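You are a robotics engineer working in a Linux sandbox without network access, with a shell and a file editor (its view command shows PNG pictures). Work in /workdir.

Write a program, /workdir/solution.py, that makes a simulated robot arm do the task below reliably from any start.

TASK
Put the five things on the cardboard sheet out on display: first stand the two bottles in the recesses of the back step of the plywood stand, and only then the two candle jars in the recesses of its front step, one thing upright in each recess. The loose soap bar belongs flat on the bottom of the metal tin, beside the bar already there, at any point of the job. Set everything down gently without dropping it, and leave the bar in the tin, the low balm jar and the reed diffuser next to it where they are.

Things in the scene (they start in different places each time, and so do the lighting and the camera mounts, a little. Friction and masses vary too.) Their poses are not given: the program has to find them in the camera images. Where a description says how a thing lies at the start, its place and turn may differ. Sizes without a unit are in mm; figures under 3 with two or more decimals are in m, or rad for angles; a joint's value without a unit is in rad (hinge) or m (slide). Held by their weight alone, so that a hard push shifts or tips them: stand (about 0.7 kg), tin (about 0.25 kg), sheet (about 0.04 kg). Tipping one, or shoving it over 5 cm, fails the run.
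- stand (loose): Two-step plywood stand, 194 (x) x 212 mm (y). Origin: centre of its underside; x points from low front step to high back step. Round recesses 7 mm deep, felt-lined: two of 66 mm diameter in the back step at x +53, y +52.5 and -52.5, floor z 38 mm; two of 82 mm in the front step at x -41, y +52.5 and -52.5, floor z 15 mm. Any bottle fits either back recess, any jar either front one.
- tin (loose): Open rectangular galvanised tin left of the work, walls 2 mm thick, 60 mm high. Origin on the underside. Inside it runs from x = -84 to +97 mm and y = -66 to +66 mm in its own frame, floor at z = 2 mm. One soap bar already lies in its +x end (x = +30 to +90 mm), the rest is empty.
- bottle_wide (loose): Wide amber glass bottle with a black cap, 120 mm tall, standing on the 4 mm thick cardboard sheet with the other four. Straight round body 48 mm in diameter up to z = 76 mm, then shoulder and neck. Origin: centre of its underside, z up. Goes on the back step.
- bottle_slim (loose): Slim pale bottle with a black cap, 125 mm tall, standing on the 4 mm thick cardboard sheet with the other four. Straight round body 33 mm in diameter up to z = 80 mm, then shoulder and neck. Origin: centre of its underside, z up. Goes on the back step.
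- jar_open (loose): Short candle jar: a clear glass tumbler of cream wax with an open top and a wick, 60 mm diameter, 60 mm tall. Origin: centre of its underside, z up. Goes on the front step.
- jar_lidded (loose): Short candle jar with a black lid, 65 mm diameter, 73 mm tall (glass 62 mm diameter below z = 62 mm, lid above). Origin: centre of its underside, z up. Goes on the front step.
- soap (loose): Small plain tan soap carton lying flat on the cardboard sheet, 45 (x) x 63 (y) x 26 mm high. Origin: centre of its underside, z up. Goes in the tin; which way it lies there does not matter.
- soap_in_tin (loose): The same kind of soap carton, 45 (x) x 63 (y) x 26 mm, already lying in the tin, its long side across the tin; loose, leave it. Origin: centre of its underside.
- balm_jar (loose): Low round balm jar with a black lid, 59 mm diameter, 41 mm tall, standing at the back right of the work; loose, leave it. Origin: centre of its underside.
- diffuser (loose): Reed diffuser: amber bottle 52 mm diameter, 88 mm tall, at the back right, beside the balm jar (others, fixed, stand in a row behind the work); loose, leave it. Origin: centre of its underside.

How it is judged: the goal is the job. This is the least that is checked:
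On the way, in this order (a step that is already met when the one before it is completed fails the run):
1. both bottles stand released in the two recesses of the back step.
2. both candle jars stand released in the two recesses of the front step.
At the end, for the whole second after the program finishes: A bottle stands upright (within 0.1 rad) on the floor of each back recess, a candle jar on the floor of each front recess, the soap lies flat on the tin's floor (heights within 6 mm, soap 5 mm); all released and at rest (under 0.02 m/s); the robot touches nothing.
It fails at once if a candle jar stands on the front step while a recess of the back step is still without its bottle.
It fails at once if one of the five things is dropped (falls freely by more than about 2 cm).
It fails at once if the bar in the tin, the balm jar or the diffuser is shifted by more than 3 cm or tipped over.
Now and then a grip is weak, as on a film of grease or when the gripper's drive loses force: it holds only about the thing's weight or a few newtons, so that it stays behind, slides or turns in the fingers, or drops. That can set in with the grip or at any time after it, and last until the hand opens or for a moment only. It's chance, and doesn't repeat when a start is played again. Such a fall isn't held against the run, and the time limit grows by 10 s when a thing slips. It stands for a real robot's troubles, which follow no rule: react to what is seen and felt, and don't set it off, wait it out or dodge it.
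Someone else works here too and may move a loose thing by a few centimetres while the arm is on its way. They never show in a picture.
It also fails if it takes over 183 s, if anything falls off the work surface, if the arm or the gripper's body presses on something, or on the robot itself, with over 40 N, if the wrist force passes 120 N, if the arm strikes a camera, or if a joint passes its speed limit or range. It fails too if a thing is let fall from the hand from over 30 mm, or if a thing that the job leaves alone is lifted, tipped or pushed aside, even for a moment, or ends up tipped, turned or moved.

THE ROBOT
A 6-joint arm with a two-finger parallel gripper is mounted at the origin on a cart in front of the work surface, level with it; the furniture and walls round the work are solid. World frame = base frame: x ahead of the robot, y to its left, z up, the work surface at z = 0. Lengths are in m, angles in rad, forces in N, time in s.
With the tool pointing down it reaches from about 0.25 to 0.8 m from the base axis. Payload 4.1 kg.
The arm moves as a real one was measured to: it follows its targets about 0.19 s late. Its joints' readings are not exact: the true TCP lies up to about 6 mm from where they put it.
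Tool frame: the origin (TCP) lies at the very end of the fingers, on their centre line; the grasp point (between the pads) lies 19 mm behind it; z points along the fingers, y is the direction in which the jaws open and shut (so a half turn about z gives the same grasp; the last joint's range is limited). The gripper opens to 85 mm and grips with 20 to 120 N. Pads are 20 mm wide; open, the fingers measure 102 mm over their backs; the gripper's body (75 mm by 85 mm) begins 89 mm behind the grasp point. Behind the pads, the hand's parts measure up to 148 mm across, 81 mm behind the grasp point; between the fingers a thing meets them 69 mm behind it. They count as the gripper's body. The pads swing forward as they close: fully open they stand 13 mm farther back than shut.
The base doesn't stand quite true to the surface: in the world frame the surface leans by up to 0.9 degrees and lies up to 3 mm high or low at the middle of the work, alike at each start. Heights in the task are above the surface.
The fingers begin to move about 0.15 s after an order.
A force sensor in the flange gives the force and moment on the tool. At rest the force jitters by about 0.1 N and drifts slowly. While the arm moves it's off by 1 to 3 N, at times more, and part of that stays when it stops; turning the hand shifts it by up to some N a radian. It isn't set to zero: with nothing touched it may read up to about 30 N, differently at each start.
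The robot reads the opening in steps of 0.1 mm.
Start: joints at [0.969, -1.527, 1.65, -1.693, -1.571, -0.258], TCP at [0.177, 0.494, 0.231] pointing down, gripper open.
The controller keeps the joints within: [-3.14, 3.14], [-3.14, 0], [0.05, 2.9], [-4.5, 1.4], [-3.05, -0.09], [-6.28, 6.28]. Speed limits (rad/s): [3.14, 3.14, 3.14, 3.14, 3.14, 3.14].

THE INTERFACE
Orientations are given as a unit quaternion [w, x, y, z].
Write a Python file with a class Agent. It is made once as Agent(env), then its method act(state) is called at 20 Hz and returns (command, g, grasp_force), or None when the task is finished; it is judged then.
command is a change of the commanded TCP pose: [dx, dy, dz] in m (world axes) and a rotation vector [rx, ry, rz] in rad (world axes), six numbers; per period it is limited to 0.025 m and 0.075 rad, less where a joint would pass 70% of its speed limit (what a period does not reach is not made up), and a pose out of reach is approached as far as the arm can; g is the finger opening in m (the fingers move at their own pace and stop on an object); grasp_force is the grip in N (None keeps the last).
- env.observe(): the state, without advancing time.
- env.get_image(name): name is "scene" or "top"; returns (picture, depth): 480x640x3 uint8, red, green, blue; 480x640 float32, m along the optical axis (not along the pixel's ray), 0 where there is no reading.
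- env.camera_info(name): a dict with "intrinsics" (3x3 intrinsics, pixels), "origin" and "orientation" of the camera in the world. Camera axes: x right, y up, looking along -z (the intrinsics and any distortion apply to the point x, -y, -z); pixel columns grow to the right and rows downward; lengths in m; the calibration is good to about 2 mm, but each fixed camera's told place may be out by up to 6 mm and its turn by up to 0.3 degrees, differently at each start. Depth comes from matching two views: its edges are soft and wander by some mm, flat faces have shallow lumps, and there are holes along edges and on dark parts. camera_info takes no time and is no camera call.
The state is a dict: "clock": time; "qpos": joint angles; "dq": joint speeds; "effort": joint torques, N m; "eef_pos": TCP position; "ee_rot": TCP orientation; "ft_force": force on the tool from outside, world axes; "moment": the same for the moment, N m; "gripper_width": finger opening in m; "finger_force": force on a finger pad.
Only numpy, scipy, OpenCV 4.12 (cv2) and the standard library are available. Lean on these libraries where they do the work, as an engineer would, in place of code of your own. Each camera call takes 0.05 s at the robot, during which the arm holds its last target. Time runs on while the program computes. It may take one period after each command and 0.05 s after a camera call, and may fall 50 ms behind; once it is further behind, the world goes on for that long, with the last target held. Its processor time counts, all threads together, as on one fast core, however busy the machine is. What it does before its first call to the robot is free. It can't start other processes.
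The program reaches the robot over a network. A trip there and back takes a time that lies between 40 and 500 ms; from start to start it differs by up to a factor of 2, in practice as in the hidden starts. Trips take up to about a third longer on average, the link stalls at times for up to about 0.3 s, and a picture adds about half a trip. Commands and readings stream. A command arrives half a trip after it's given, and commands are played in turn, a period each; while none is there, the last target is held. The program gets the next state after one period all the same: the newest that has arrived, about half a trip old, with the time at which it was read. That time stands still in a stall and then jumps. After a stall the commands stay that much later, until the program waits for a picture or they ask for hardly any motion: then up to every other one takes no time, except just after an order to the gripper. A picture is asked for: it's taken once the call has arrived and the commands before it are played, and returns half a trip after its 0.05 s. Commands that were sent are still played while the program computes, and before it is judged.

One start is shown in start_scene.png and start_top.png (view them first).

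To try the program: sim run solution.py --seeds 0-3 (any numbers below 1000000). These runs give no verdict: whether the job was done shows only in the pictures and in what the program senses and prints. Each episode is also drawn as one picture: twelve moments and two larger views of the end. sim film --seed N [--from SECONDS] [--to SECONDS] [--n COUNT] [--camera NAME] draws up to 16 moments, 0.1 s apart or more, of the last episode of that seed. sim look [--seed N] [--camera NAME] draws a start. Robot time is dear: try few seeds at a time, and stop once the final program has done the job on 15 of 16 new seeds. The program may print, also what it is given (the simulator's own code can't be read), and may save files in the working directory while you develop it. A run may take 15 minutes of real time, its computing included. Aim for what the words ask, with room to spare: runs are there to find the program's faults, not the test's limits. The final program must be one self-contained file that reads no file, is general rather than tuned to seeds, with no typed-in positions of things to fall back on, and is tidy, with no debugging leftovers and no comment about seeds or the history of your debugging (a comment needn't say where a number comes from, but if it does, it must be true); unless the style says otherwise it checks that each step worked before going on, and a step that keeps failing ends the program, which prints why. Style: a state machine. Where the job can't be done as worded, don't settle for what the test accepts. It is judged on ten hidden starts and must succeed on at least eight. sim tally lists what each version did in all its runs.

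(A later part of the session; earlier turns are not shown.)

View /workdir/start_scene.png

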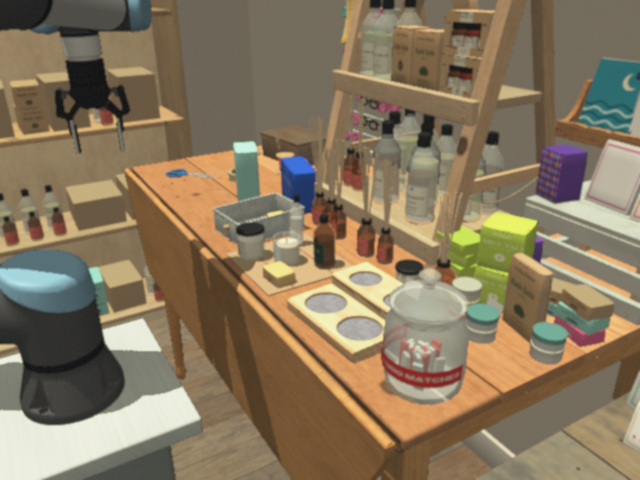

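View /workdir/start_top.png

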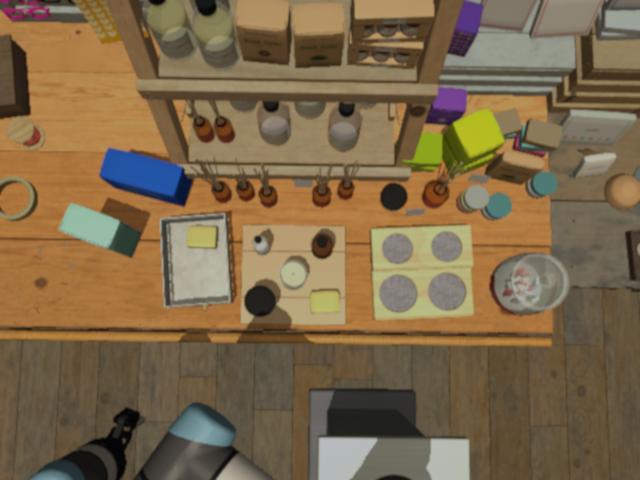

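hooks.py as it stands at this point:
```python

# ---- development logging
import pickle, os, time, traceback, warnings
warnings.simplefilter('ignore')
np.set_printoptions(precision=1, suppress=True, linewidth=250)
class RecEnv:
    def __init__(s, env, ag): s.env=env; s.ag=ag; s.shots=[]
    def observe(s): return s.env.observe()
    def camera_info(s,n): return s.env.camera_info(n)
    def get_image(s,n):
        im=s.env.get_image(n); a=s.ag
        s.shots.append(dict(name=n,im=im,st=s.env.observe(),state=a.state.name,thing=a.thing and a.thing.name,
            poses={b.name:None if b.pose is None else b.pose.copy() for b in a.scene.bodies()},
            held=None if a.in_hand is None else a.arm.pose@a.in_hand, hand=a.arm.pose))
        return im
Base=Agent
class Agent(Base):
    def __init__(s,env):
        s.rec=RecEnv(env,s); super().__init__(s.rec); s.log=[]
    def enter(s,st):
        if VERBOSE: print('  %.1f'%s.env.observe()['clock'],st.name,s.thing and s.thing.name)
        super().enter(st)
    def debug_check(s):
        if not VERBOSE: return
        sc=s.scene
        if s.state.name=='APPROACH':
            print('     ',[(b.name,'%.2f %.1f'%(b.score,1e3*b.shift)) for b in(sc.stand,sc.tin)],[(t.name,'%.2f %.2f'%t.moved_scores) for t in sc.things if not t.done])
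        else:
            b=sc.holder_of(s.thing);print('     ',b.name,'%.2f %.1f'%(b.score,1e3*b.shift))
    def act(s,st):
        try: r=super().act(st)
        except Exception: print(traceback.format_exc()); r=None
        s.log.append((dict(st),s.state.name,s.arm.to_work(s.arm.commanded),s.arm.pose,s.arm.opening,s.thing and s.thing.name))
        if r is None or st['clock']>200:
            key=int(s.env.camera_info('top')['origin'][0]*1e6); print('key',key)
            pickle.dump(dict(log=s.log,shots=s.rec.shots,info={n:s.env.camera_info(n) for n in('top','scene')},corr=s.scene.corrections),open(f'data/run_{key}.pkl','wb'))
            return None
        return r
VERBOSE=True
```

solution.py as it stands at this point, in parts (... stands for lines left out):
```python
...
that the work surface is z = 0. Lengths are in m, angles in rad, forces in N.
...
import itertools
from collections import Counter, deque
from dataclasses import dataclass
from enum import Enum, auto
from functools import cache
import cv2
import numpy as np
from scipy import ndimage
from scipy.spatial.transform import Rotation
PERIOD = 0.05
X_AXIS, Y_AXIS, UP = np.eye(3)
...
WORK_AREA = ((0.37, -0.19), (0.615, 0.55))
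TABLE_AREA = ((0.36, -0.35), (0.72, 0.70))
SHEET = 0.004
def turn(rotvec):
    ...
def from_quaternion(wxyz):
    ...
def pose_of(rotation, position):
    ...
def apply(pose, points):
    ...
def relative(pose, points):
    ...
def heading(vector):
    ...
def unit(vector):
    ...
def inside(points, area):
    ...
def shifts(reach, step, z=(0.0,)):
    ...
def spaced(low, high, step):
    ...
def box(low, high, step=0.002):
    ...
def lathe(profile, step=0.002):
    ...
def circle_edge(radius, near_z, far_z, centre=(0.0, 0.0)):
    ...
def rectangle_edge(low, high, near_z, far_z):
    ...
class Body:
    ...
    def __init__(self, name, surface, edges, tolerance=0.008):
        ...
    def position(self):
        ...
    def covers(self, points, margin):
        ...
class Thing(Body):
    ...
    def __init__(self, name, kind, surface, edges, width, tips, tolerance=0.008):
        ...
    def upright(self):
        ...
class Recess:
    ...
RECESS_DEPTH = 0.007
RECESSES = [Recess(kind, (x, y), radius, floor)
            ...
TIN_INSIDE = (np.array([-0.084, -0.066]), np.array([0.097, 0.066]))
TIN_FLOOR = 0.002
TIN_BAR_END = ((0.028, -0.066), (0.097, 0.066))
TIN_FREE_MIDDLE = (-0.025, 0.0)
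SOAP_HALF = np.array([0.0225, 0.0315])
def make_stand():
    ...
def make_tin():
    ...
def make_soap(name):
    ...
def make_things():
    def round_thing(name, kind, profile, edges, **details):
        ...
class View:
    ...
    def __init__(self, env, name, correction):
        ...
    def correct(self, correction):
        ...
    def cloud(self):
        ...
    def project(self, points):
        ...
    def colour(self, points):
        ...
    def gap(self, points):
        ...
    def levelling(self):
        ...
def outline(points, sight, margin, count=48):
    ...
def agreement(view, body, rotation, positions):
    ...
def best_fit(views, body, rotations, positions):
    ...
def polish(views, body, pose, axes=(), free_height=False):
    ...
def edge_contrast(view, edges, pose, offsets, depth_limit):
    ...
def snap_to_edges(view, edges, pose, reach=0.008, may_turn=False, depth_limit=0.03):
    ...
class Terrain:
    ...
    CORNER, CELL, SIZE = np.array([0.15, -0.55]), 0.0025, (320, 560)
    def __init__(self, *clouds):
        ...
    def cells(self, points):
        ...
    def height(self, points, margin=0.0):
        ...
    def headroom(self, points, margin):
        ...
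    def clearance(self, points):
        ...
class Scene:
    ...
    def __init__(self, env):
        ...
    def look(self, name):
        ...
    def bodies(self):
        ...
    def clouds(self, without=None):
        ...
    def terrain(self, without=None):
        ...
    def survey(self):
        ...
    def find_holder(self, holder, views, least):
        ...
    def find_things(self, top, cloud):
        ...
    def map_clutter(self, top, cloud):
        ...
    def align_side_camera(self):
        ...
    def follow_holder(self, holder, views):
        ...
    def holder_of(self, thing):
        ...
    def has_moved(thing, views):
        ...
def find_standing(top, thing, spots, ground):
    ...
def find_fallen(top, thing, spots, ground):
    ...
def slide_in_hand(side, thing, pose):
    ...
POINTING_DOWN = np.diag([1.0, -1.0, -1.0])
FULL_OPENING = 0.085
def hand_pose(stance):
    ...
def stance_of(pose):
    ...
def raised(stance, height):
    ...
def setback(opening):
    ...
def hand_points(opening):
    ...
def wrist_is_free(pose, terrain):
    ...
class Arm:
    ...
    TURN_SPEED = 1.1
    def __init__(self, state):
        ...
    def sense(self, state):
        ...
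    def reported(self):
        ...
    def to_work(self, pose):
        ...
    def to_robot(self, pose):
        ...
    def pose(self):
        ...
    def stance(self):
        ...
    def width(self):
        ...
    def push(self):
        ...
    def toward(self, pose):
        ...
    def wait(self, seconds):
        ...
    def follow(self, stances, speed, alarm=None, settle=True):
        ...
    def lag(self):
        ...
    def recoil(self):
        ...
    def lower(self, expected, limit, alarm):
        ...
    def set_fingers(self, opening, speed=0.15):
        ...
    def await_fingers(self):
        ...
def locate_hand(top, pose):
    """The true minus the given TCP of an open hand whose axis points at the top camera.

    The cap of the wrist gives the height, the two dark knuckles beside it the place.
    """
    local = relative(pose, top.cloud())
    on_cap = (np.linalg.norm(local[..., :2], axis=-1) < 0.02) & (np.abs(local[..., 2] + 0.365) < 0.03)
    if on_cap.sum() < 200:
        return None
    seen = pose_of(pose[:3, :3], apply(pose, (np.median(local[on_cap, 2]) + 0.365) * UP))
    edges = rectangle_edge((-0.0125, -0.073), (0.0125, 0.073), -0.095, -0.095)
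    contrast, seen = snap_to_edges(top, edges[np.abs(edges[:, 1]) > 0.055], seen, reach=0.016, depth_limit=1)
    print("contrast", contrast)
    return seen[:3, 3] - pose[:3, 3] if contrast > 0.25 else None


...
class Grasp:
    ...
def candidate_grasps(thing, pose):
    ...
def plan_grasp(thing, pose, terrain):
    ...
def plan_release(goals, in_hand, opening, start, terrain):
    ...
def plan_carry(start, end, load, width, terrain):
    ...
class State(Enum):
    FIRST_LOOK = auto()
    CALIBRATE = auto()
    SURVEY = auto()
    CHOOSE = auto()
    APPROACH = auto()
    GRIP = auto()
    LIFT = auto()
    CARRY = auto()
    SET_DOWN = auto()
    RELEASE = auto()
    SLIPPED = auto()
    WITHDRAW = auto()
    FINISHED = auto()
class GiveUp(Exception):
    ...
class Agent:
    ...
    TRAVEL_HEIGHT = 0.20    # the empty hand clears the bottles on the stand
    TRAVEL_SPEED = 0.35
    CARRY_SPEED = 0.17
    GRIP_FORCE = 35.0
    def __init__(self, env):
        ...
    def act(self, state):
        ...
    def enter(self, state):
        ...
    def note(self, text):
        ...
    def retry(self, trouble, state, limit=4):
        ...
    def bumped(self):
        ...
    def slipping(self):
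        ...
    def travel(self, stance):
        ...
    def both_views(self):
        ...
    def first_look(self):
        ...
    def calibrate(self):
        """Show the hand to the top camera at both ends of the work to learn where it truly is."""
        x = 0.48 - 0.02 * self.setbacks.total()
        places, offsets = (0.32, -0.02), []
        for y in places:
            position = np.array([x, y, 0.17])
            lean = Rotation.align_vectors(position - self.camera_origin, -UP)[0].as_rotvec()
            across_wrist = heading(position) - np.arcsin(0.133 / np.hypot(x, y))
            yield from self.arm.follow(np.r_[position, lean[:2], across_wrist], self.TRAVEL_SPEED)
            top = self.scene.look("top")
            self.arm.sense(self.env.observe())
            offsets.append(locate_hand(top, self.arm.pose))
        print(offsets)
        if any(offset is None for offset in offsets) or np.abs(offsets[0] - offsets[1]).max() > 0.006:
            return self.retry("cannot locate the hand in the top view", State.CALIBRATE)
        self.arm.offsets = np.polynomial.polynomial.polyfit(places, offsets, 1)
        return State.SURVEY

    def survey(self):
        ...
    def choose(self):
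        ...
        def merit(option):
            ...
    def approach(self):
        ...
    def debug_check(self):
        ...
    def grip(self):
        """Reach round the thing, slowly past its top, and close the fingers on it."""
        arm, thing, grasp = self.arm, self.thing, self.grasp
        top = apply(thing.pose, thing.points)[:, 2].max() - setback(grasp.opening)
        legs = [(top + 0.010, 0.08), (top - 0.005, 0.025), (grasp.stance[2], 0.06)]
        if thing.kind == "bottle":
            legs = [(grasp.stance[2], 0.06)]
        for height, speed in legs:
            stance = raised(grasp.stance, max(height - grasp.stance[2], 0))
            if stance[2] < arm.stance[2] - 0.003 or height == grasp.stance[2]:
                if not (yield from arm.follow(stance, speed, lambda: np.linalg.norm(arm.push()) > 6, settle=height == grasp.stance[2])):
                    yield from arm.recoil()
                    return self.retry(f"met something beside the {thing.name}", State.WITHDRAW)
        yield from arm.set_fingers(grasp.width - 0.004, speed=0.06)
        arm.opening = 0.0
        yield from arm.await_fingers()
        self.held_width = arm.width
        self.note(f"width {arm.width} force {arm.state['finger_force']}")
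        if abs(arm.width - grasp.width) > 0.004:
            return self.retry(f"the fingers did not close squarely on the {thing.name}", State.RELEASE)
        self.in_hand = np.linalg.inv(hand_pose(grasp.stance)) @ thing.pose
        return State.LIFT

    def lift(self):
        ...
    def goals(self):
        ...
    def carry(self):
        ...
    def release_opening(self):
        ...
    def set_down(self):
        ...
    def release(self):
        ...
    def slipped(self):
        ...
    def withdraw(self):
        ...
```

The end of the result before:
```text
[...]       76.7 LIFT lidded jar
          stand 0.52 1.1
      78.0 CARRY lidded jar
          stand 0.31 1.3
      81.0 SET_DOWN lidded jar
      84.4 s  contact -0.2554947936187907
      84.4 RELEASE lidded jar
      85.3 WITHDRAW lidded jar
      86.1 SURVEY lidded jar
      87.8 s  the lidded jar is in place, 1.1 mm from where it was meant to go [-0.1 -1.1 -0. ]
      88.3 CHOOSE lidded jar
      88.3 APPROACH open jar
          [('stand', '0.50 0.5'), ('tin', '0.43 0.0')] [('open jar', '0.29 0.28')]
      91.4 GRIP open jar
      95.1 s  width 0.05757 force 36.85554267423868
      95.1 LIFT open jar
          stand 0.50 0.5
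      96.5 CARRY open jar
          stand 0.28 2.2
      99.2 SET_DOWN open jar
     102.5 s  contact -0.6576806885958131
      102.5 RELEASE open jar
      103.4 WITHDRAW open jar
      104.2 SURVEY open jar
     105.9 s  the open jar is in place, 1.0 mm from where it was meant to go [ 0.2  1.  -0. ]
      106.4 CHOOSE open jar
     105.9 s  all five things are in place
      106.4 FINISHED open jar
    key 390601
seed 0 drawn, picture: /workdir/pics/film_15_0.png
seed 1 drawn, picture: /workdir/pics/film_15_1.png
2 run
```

```bash
cd /workdir; wc -l solution.py; rm data/run_*; python3 - <<'E'
s=open('hooks.py').read()
s=s.replace("pickle.dump(dict(log=s.log,shots=s.rec.shots,","os.makedirs(f'data/r{key}',exist_ok=True)\n            for i,sh in enumerate(s.rec.shots): pickle.dump(sh,open(f'data/r{key}/{i:03d}.pkl','wb'))\n            pickle.dump(dict(log=s.log,n=len(s.rec.shots),").replace("data/run_{key}.pkl","data/r{key}/log.pk")
s=s.replace("if VERBOSE: print('  %.1f'","if 0: print('  %.1f'")
open('hooks.py','w').write(s)
s=open('solution.py').read()
s=s.replace("        print(offsets)\n","").replace('    print("contrast", contrast)\n','')
s=s.replace("if abs(arm.width - grasp.width) > 0.004:","if not -0.007 < arm.width - grasp.width < 0.002:")
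open('solution.py','w').write(s)
E
cat solution.py hooks.py > dev.py; sim run dev.py --seeds 0,2,3,4; df -h /workdir
```

View /workdir/pics/film_15_1.png

```text
1106 solution.py
seed 0: ran (115.64 s, 5.6 s of it while the program computed)
  peaks (forces smoothed over 0.04 s; joint_speed as a share of its limit): {'wrist_N': 18.69, 'joint_speed': 0.36}
  printed:
          [('stand', '0.70 0.2'), ('tin', '0.51 0.4')] [('wide bottle', '0.04 0.04'), ('slim bottle', '0.80 0.80'), ('lidded jar', '0.37 0.37'), ('open jar', '0.69 0.69'), ('soap', '0.27 0.27')]
          [('stand', '0.60 0.1'), ('tin', '0.49 0.0')] [('wide bottle', '0.03 0.03'), ('slim bottle', '0.81 0.81'), ('lidded jar', '0.38 0.38'), ('open jar', '0.58 0.58'), ('soap', '0.10 0.10')]
      16.9 s  width 0.043206 force 35.86906850337982
          tin 0.49 0.0
          tin 0.25 3.1
      28.4 s  contact None
      34.4 s  the soap is in place, 3.0 mm from where it was meant to go [-2.5 -1.6  2. ]
          [('stand', '0.68 0.0'), ('tin', '0.51 0.1')] [('wide bottle', '0.38 0.38'), ('slim bottle', '0.40 0.40'), ('lidded jar', '0.44 0.43'), ('open jar', '0.70 0.68')]
      41.4 s  width 0.030666000000000002 force 35.33695701509714
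          stand 0.68 0.0
          stand 0.33 1.9
      49.5 s  contact 0.4132824965375481
      53.0 s  the slim bottle is in place, 0.9 mm from where it was meant to go [ 0.7 -0.6 -0. ]
          [('stand', '0.72 0.1'), ('tin', '0.48 0.0')] [('wide bottle', '0.20 0.19'), ('lidded jar', '0.55 0.53'), ('open jar', '0.69 0.68')]
      60.2 s  width 0.045258 force 35.90559192962246
          stand 0.72 0.1
          stand 0.38 1.1
      69.2 s  contact -0.041589284550253014
      72.7 s  the wide bottle is in place, 0.8 mm from where it was meant to go [ 0.6 -0.5 -0. ]
          [('stand', '0.65 0.7'), ('tin', '0.49 0.5')] [('lidded jar', '0.38 0.38'), ('open jar', '0.26 0.26')]
      80.5 s  width 0.057114000000000005 force 37.438524054014124
          stand 0.65 0.7
          stand 0.35 0.6
      89.7 s  contact -0.03351158507709784
      93.2 s  the open jar is in place, 4.0 mm from where it was meant to go [ 2.  -3.5 -0. ]
          [('stand', '0.58 0.1'), ('tin', '0.45 0.8')] [('lidded jar', '0.45 0.44')]
          [('stand', '0.51 0.4'), ('tin', '0.41 0.9')] [('lidded jar', '0.36 0.36')]
     102.1 s  width 0.061446 force 35.32048803434009
          stand 0.51 0.4
          stand 0.37 0.8
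     110.2 s  contact 0.184178545739197
     113.6 s  the lidded jar is in place, 1.8 mm from where it was meant to go [ 0.7 -1.7 -0. ]
     113.6 s  all five things are in place
    key 390858
seed 2: ran (103.34 s, 5.3 s of it while the program computed)
  peaks (forces smoothed over 0.04 s; joint_speed as a share of its limit): {'wrist_N': 17.66, 'joint_speed': 0.46}; upsets: ['stand was moved 19 mm at 4.6 s']
  printed:
          [('stand', '0.29 1.7'), ('tin', '0.45 0.7')] [('wide bottle', '0.47 0.47'), ('slim bottle', '0.58 0.58'), ('lidded jar', '0.71 0.71'), ('open jar', '0.37 0.37'), ('soap', '0.30 0.29')]
          [('stand', '0.36 0.7'), ('tin', '0.44 0.2')] [('wide bottle', '0.51 0.51'), ('slim bottle', '0.59 0.59'), ('lidded jar', '0.74 0.74'), ('open jar', '0.35 0.35'), ('soap', '0.23 0.22')]
      15.8 s  width 0.060762000000000004 force 38.88866364955902
          tin 0.44 0.2
          tin 0.16 3.1
      24.2 s  contact 1.291918646419562
      28.0 s  the soap is in place, 1.8 mm from where it was meant to go [ 1.7 -0.5  2. ]
          [('stand', '0.47 0.5'), ('tin', '0.37 0.1')] [('wide bottle', '0.25 0.25'), ('slim bottle', '0.09 0.09'), ('lidded jar', '0.39 0.39'), ('open jar', '0.35 0.35')]
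      34.4 s  width 0.045372 force 35.75351856243287
          stand 0.47 0.5
          stand 0.34 0.8
      42.8 s  contact 0.5439163836792604
      46.4 s  the wide bottle is in place, 1.3 mm from where it was meant to go [-1.3  0.  -0. ]
          [('stand', '0.45 0.3'), ('tin', '0.33 1.3')] [('slim bottle', '0.38 0.38'), ('lidded jar', '0.44 0.44'), ('open jar', '0.39 0.39')]
      53.1 s  width 0.030438000000000003 force 34.92807518700744
          stand 0.45 0.3
          stand 0.22 2.2
      61.1 s  contact 0.1259771356608569
      65.0 s  the slim bottle is in place, 0.5 mm from where it was meant to go [-0.   0.5 -0. ]
          [('stand', '0.40 0.1'), ('tin', '0.37 0.2')] [('lidded jar', '0.70 0.70'), ('open jar', '0.30 0.30')]
      71.8 s  width 0.057114000000000005 force 36.264845863834125
          stand 0.40 0.1
          stand 0.25 0.6
      79.6 s  contact 0.6325734362181562
      83.0 s  the open jar is in place, 6.8 mm from where it was meant to go [ 0.  -6.8 -0. ]
          [('stand', '0.37 1.0'), ('tin', '0.37 2.5')] [('lidded jar', '0.35 0.33')]
      90.0 s  width 0.061560000000000004 force 35.990593096305474
          stand 0.37 1.0
          stand 0.17 3.2
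      97.9 s  contact 0.43660761532433173
     101.4 s  the lidded jar is in place, 2.1 mm from where it was meant to go [-1.6  1.4 -0. ]
     101.4 s  all five things are in place
    key 377085
seed 3: ran (102.39 s, 5.46 s of it while the program computed)
  peaks (forces smoothed over 0.04 s; joint_speed as a share of its limit): {'wrist_N': 14.96, 'joint_speed': 0.35}; upsets: ['stand was moved 25 mm at 2.1 s']
  printed:
          [('stand', '0.68 0.2'), ('tin', '0.48 0.1')] [('wide bottle', '0.69 0.69'), ('slim bottle', '0.64 0.64'), ('lidded jar', '0.20 0.20'), ('open jar', '0.42 0.42'), ('soap', '0.27 0.27')]
          [('stand', '0.65 0.0'), ('tin', '0.42 0.1')] [('wide bottle', '0.81 0.81'), ('slim bottle', '0.64 0.64'), ('lidded jar', '0.25 0.25'), ('open jar', '0.41 0.41'), ('soap', '0.14 0.13')]
      14.7 s  width 0.06099 force 35.79086422920227
          tin 0.42 0.1
          tin 0.21 1.9
      23.3 s  contact 2.786333474025829
      26.9 s  the soap is in place, 4.0 mm from where it was meant to go [-2.1 -3.4  2. ]
          [('stand', '0.76 0.3'), ('tin', '0.48 0.2')] [('wide bottle', '0.50 0.50'), ('slim bottle', '0.24 0.24'), ('lidded jar', '0.16 0.16'), ('open jar', '0.11 0.12')]
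      33.5 s  width 0.030438000000000003 force 35.44668104237644
          stand 0.76 0.3
          stand 0.35 1.7
      41.0 s  contact 1.0551984233251044
      44.3 s  the slim bottle is in place, 1.3 mm from where it was meant to go [ 1.3 -0.4 -0. ]
          [('stand', '0.68 0.0'), ('tin', '0.49 0.1')] [('wide bottle', '0.42 0.42'), ('lidded jar', '0.53 0.52'), ('open jar', '0.41 0.41')]
      50.9 s  width 0.04503 force 34.673483131919056
          stand 0.68 0.0
          stand 0.38 0.5
      59.0 s  contact 1.8972875165936265
      62.5 s  the wide bottle is in place, 2.0 mm from where it was meant to go [-0.1 -2.  -0. ]
          [('stand', '0.60 0.0'), ('tin', '0.46 0.1')] [('lidded jar', '0.32 0.32'), ('open jar', '0.01 0.02')]
      69.7 s  width 0.061218 force 35.632801200049045
          stand 0.60 0.0
          stand 0.35 0.1
      77.6 s  contact 1.460111622372022
      80.9 s  the lidded jar is in place, 4.4 mm from where it was meant to go [ 2.5 -3.6 -0. ]
          [('stand', '0.58 0.3'), ('tin', '0.41 0.5')] [('open jar', '0.07 0.08')]
      88.8 s  width 0.05757 force 37.69464374770905
          stand 0.58 0.3
          stand 0.39 0.6
      97.1 s  contact 0.5044189156576049
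     100.4 s  the open jar is in place, 2.3 mm from where it was meant to go [ 0.  -2.3 -0. ]
     100.4 s  all five things are in place
    key 392298
seed 4: ran (108.25 s, 5.4 s of it while the program computed)
  peaks (forces smoothed over 0.04 s; joint_speed as a share of its limit): {'wrist_N': 21.51, 'joint_speed': 0.42}
  printed:
          [('stand', '0.46 0.3'), ('tin', '0.45 0.1')] [('wide bottle', '0.83 0.83'), ('slim bottle', '0.41 0.41'), ('lidded jar', '0.45 0.44'), ('open jar', '0.19 0.19'), ('soap', '0.14 0.14')]
          [('stand', '0.50 0.3'), ('tin', '0.34 0.4')] [('wide bottle', '0.85 0.85'), ('slim bottle', '0.42 0.42'), ('lidded jar', '0.37 0.36'), ('open jar', '0.20 0.22'), ('soap', '0.13 0.13')]
      17.4 s  width 0.043092000000000005 force 36.250526905059814
          tin 0.34 0.4
          tin 0.17 2.3
      25.9 s  contact 0.944997087204331
      29.7 s  the soap is in place, 1.6 mm from where it was meant to go [ 0.5 -1.5  2. ]
          [('stand', '0.49 0.4'), ('tin', '0.41 0.2')] [('wide bottle', '0.80 0.80'), ('slim bottle', '0.40 0.40'), ('lidded jar', '0.68 0.68'), ('open jar', '0.62 0.62')]
      36.4 s  width 0.030780000000000002 force 35.303531364770606
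          stand 0.49 0.4
          stand 0.36 0.5
      44.4 s  contact 1.3200739355421487
      48.2 s  the slim bottle is in place, 2.2 mm from where it was meant to go [-2.   0.9 -0. ]
          [('stand', '0.23 0.0'), ('tin', '0.45 0.1')] [('wide bottle', '0.38 0.37'), ('lidded jar', '0.71 0.71'), ('open jar', '0.69 0.67')]
      55.0 s  width 0.045372 force 35.76025239435694
          stand 0.23 0.0
          stand 0.22 1.8
      62.6 s  contact 0.6441080285821688
      66.1 s  the wide bottle is in place, 1.1 mm from where it was meant to go [-0.9 -0.7 -0. ]
          [('stand', '0.39 0.0'), ('tin', '0.38 4.2')] [('lidded jar', '0.41 0.41'), ('open jar', '0.32 0.31')]
      73.8 s  width 0.057228 force 38.496820488071535
          stand 0.39 0.0
          stand 0.28 0.5
      83.2 s  contact -0.287516970553868
      86.8 s  the open jar is in place, 2.0 mm from where it was meant to go [-1.9  0.5 -0. ]
          [('stand', '0.41 0.6'), ('tin', '0.37 0.6')] [('lidded jar', '0.35 0.35')]
      94.2 s  width 0.061218 force 35.10070823584101
          stand 0.41 0.6
          stand 0.20 1.0
     102.7 s  contact 1.0295985309823619
     106.2 s  the lidded jar is in place, 3.4 mm from where it was meant to go [-3.3  0.9 -0. ]
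     106.2 s  all five things are in place
    key 392765
seed 0 drawn, picture: /workdir/pics/film_19_0.png
seed 2 drawn, picture: /workdir/pics/film_19_2.png
seed 3 drawn, picture: /workdir/pics/film_19_3.png
seed 4 drawn, picture: /workdir/pics/film_19_4.png
4 run
Filesystem      Size  Used Avail Use% Mounted on
/dev/vda        252G  2.9G   79G   4% /
```

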